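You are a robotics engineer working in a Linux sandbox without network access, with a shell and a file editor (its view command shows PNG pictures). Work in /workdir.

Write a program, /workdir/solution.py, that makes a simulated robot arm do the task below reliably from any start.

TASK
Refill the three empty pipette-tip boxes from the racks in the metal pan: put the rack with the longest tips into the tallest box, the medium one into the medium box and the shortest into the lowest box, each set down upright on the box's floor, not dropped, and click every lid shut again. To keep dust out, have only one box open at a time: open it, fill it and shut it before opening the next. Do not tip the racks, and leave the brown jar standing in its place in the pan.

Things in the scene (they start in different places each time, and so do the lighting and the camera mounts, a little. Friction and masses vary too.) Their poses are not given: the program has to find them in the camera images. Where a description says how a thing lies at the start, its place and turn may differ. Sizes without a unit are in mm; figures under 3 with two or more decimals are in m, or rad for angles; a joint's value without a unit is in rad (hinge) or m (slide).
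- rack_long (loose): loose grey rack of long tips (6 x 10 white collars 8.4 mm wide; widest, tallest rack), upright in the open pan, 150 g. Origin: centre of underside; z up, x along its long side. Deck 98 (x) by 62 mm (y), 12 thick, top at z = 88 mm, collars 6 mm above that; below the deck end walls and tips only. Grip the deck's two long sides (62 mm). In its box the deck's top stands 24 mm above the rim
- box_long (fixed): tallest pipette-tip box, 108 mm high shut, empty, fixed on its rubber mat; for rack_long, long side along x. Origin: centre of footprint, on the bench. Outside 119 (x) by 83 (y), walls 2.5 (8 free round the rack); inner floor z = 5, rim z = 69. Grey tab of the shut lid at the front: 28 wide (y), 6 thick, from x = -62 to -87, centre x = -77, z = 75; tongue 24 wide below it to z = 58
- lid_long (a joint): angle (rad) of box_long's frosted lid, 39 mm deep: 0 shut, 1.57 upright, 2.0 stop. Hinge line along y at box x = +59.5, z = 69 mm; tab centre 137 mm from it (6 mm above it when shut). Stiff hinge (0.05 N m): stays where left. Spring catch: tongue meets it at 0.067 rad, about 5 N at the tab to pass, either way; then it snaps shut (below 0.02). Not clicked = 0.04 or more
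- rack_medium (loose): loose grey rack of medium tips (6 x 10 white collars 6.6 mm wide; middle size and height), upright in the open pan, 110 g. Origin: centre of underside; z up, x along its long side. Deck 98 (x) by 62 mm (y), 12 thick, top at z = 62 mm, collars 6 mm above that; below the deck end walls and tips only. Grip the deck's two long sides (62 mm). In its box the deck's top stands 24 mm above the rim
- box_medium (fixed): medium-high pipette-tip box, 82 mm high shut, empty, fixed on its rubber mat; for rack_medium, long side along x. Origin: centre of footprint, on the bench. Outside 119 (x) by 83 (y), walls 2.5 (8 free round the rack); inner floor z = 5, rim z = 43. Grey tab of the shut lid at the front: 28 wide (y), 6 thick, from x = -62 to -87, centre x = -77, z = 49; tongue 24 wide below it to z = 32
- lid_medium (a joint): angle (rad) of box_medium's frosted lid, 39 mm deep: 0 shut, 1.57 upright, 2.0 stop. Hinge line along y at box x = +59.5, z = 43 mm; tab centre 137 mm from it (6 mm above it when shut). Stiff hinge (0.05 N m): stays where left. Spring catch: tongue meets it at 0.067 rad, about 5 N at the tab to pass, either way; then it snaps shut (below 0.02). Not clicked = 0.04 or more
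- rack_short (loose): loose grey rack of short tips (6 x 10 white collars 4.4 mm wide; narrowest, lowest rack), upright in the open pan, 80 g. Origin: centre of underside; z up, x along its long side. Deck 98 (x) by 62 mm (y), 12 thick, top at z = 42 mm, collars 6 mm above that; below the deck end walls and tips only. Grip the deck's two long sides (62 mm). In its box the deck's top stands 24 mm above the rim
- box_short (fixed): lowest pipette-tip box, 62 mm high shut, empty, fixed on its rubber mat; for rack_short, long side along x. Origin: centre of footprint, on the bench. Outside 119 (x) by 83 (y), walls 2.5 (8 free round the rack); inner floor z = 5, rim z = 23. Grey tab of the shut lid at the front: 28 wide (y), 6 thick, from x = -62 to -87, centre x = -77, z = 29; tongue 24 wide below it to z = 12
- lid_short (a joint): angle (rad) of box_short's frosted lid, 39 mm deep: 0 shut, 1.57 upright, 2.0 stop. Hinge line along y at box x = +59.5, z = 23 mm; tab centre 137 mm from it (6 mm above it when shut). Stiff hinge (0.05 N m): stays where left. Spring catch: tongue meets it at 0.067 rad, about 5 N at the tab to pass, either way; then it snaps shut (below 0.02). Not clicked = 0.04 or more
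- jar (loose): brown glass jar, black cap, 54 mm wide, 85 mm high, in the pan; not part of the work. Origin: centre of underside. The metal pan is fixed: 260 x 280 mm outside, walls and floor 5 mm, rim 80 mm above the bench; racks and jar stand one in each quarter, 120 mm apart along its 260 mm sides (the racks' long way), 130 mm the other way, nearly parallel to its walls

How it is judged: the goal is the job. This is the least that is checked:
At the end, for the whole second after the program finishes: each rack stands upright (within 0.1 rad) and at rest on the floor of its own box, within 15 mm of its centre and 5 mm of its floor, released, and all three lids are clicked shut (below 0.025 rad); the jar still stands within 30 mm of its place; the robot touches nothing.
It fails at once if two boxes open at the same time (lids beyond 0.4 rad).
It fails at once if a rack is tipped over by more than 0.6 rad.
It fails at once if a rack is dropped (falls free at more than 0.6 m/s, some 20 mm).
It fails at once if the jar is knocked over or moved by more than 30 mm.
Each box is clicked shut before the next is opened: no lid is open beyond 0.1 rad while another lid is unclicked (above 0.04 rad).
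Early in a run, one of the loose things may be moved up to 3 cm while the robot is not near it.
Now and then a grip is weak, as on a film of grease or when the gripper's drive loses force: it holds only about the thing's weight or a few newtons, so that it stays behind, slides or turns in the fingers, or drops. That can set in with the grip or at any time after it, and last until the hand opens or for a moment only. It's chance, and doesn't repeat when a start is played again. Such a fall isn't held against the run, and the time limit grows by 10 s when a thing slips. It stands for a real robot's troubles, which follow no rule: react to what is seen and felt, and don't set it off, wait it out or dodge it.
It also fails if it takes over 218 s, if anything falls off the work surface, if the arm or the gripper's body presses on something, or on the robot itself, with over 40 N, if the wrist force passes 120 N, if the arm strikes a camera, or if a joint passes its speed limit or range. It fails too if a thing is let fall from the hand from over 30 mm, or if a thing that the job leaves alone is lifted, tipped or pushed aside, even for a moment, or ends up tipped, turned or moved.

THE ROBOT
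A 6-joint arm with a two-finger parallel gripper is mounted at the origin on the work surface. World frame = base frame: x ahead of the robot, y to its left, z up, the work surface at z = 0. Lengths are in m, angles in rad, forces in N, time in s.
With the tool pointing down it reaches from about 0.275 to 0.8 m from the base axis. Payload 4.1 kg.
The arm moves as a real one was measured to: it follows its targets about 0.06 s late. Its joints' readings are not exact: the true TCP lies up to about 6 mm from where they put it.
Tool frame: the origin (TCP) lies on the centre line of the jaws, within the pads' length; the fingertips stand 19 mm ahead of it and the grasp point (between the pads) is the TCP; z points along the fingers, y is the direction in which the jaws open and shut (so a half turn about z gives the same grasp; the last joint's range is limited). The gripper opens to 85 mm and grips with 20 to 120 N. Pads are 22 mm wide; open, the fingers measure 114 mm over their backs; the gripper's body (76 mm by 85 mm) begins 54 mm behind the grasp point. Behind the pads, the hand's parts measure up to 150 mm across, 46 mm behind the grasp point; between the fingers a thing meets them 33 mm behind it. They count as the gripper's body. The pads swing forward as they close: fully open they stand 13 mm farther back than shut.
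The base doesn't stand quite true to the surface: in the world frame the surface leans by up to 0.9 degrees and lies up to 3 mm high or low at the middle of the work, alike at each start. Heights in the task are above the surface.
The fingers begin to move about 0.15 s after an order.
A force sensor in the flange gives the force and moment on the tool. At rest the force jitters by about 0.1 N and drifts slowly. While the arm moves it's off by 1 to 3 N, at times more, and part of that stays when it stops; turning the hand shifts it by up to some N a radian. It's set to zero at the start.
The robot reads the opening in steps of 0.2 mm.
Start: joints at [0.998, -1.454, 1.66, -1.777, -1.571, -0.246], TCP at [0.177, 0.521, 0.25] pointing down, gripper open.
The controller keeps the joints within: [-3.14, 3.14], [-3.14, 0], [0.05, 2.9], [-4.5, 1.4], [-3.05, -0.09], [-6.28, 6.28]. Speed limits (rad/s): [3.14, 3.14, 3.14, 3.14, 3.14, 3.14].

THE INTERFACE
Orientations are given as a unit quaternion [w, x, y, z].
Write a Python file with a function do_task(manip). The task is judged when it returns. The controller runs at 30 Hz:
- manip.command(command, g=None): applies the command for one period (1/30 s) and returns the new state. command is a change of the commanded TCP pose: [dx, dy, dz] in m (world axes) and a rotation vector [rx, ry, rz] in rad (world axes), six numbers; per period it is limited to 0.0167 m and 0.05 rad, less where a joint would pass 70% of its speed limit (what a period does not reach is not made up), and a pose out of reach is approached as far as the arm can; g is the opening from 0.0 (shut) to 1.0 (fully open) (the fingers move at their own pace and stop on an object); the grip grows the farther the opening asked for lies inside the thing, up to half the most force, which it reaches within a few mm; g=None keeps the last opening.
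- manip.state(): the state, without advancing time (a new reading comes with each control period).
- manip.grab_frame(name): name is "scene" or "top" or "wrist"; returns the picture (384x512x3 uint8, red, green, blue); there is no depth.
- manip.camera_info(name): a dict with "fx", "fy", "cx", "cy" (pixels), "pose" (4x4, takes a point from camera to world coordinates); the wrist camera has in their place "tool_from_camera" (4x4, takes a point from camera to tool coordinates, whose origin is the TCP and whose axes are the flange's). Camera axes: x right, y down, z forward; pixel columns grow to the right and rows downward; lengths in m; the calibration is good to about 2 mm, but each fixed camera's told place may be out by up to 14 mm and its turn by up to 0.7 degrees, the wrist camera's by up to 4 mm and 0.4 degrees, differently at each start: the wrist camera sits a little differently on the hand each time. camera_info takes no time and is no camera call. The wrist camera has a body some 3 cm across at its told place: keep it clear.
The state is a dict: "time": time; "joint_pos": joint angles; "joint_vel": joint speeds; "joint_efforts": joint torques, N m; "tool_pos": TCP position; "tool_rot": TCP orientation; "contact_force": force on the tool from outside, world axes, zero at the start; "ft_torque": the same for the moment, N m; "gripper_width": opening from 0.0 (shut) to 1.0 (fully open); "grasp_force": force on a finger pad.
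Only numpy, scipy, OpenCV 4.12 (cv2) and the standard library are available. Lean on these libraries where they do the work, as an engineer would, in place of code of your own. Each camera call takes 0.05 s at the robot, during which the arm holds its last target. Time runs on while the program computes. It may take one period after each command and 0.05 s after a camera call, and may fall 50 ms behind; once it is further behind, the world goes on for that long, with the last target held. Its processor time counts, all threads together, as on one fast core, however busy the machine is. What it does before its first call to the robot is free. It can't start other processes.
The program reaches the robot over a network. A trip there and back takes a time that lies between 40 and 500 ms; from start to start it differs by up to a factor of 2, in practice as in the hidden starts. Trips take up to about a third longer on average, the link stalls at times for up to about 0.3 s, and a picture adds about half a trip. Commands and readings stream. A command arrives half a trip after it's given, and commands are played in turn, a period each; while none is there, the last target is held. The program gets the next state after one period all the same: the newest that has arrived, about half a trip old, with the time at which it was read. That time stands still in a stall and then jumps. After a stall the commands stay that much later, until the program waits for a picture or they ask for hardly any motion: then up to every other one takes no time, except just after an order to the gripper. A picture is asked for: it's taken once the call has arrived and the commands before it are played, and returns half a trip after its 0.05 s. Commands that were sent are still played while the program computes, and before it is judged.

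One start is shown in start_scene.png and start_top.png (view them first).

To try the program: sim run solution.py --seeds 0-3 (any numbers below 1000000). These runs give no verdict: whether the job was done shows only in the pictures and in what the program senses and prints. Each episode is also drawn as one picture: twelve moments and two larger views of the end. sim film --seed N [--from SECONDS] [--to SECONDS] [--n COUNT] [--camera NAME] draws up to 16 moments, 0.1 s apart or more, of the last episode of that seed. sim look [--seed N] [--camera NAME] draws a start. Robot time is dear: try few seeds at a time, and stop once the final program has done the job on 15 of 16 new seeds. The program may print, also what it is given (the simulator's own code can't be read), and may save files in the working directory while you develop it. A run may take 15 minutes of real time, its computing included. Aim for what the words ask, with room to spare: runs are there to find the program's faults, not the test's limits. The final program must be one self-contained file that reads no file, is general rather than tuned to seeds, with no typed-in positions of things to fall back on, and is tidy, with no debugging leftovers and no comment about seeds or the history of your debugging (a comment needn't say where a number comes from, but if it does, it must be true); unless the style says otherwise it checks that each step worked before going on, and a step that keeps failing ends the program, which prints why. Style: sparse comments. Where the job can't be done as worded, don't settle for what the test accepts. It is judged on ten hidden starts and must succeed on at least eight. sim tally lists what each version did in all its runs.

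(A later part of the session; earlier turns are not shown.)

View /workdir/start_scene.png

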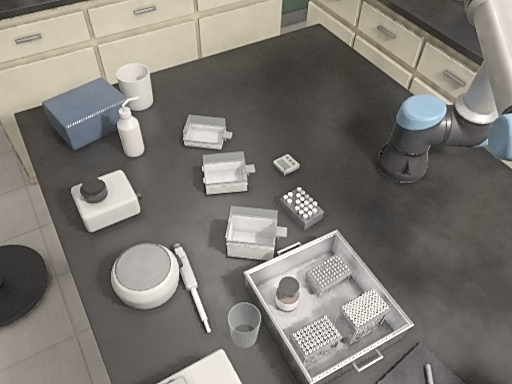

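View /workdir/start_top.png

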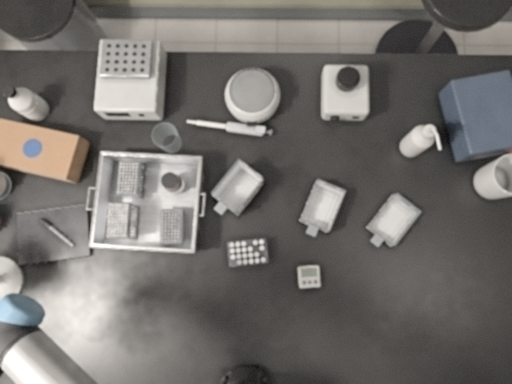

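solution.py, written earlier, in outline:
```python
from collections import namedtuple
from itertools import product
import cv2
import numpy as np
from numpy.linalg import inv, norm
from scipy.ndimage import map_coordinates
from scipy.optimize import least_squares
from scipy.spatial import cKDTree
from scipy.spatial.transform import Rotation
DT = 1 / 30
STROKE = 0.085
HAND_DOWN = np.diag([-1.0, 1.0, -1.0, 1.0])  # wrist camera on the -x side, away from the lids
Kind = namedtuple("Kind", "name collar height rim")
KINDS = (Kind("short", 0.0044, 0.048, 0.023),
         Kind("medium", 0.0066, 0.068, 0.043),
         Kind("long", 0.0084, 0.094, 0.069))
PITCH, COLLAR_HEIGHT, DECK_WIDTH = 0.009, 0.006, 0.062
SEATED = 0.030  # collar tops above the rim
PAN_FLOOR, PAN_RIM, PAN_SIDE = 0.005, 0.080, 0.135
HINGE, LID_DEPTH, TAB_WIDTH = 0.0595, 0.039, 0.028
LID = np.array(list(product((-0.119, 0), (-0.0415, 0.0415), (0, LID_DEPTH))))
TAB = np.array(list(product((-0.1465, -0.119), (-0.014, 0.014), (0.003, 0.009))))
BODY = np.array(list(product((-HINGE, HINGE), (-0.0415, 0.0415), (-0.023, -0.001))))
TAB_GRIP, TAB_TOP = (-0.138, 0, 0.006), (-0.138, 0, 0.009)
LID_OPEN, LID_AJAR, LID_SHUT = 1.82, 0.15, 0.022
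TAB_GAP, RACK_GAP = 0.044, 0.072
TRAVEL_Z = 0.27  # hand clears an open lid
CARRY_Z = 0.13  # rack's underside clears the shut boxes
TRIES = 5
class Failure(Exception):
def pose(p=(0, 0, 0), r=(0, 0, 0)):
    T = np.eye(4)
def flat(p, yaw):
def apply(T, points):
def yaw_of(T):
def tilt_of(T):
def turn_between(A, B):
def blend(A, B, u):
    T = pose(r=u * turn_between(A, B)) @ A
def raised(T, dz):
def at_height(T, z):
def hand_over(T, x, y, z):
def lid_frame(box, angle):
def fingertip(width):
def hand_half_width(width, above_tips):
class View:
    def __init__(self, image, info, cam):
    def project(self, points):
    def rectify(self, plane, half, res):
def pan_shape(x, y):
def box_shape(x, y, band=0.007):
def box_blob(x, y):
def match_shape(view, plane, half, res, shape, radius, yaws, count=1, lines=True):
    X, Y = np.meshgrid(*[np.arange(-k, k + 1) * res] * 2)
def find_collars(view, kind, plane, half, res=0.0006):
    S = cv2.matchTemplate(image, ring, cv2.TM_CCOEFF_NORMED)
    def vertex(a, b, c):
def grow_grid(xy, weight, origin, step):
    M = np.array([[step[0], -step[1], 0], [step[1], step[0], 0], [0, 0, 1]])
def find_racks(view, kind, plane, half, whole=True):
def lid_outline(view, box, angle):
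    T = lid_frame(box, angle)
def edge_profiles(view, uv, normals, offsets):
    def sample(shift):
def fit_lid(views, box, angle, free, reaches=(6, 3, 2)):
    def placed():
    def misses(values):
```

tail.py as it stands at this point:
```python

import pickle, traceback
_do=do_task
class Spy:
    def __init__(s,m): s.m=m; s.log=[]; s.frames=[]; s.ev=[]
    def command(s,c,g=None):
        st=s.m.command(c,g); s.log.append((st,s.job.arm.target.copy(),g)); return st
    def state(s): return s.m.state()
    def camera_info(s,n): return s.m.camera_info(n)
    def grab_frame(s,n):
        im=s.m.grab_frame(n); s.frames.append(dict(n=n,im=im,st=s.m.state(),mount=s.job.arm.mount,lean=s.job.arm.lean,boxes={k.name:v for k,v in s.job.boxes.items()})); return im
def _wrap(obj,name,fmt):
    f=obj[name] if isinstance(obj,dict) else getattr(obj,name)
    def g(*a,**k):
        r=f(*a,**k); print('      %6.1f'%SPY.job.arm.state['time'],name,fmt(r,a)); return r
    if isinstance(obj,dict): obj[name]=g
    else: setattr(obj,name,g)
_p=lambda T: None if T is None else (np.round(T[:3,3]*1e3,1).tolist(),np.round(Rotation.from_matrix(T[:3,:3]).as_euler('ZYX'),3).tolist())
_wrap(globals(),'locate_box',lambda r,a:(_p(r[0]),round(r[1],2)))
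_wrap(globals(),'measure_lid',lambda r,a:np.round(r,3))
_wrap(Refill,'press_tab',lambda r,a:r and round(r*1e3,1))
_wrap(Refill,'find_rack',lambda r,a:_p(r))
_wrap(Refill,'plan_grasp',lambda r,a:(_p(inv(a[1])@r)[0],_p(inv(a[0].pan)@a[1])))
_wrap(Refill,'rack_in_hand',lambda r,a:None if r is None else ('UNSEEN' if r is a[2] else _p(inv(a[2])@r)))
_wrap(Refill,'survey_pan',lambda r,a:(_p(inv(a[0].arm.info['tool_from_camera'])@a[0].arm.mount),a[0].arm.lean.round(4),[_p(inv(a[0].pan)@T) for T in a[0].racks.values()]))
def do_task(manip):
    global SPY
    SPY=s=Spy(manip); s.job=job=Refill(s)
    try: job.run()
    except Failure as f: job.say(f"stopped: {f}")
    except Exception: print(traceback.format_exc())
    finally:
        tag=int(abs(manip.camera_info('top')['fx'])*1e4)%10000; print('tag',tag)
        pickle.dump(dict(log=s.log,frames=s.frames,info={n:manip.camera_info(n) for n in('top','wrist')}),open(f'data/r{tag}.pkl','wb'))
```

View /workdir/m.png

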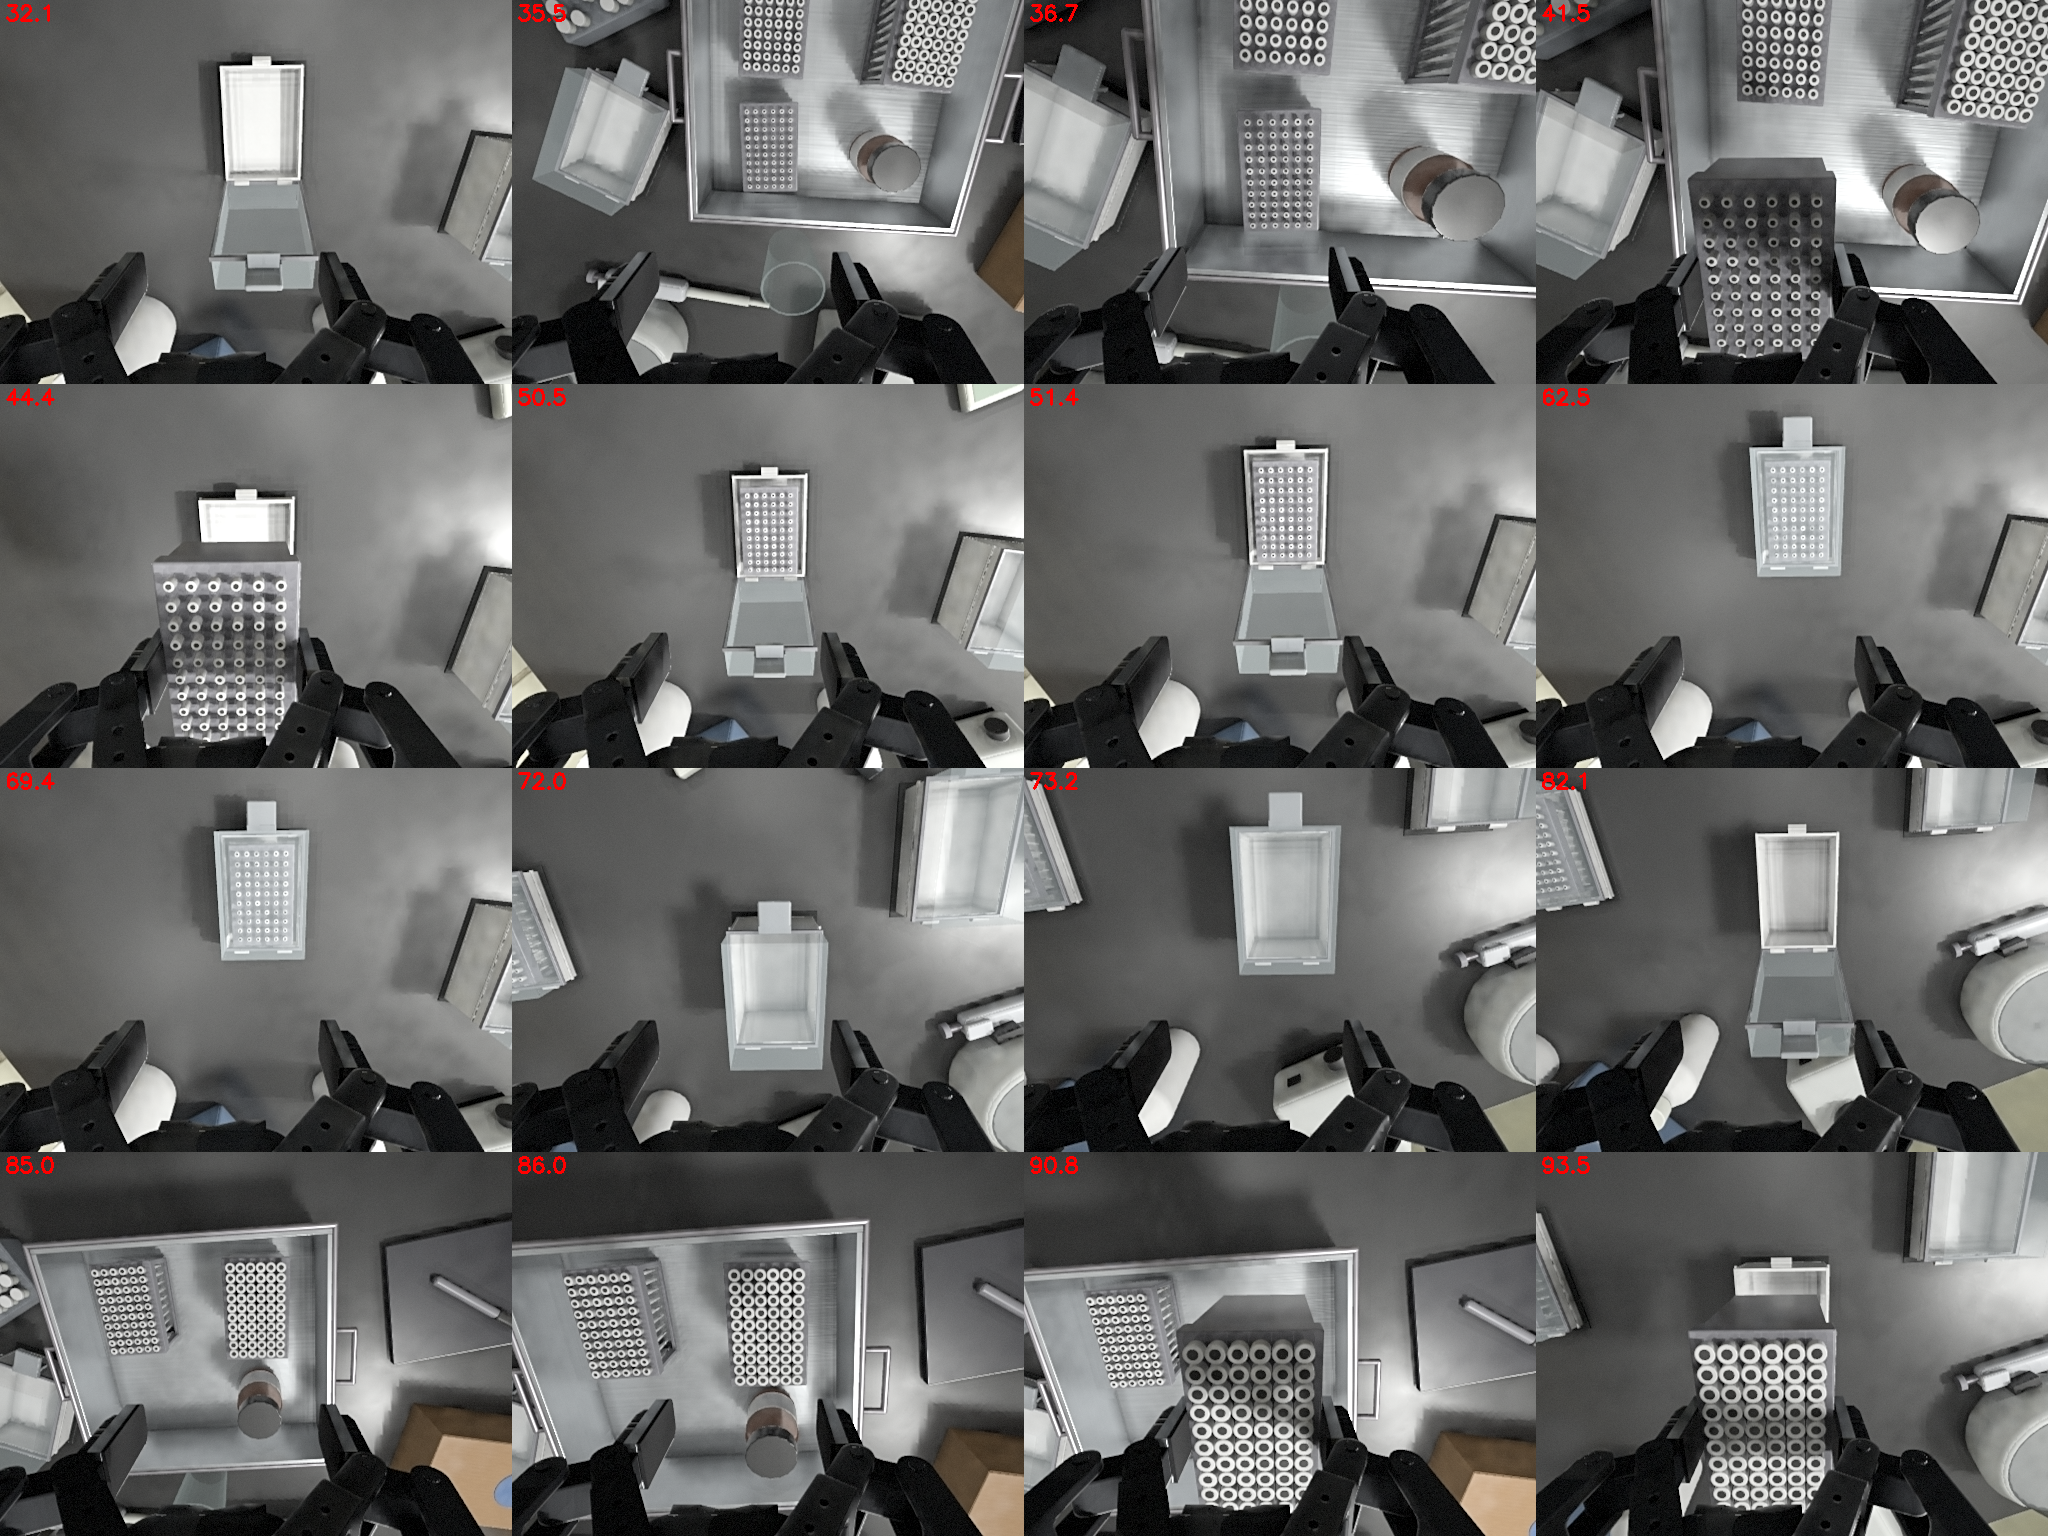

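```bash
cd /workdir; cat > off.py <<'E'
from solution import *
import solution as S, pickle
def load(tag):
    d=pickle.load(open(f'data/r{tag}.pkl','rb')); out=[]
    for f in d['frames'][1:]:
        a=Arm.__new__(Arm); a.state=f['st']; a.lean=f['lean']; f['hand']=a.hand(a.measured())
        f['view']=View(f['im'],d['info']['wrist'],f['hand']@f['mount']); f['t']=f['st']['time']; out.append(f)
    return out
def near(F,t): return min(F,key=lambda f:abs(f['t']-t))
def boxof(f): return min(f['boxes'].values(),key=lambda b:norm(b[:2,3]-f['hand'][:2,3]))
def draw(f,angle,z=3):
    v=f['view'];b=boxof(f);p,n=lid_outline(v,b,angle);im=cv2.resize(f['im'][...,::-1],None,fx=z,fy=z,interpolation=cv2.INTER_CUBIC)
    for q in v.project(apply(lid_frame(b,angle),p)): cv2.circle(im,tuple(((q+.5)*z-.5).round().astype(int).tolist()),1,(0,0,255),-1)
    return im
E
python3 - <<'E'
from off import *
F=load(218);o=[]
for t in (32.1,82.1,130.9,155.5):
    f=near(F,t);a,g=measure_lid(f['view'],boxof(f));o.append(draw(f,a)[400:1050,550:1050])
k=KINDS[0];r=[]
for t in (41.5,44.5):
    f=near(F,t);pl=f['hand']@HAND_DOWN@pose((0,0,.0107))
    xy,w=find_collars(f['view'],k,pl,(.06,.04));im,A=f['view'].rectify(pl,(.06,.04),.0006);im=cv2.cvtColor(cv2.resize(im,None,fx=4,fy=4).astype('u1'),8)
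    for p,s in zip(xy,w): cv2.putText(im,'%d'%(s*100),tuple(((p-A[:2,2])/.0006*4).astype(int).tolist()),0,.4,(0,0,255))
    r.append(cv2.resize(im,(1000,670)))
cv2.imwrite('m.png',np.vstack([np.hstack(o),np.hstack(r)]))
E
```

View /workdir/m.png

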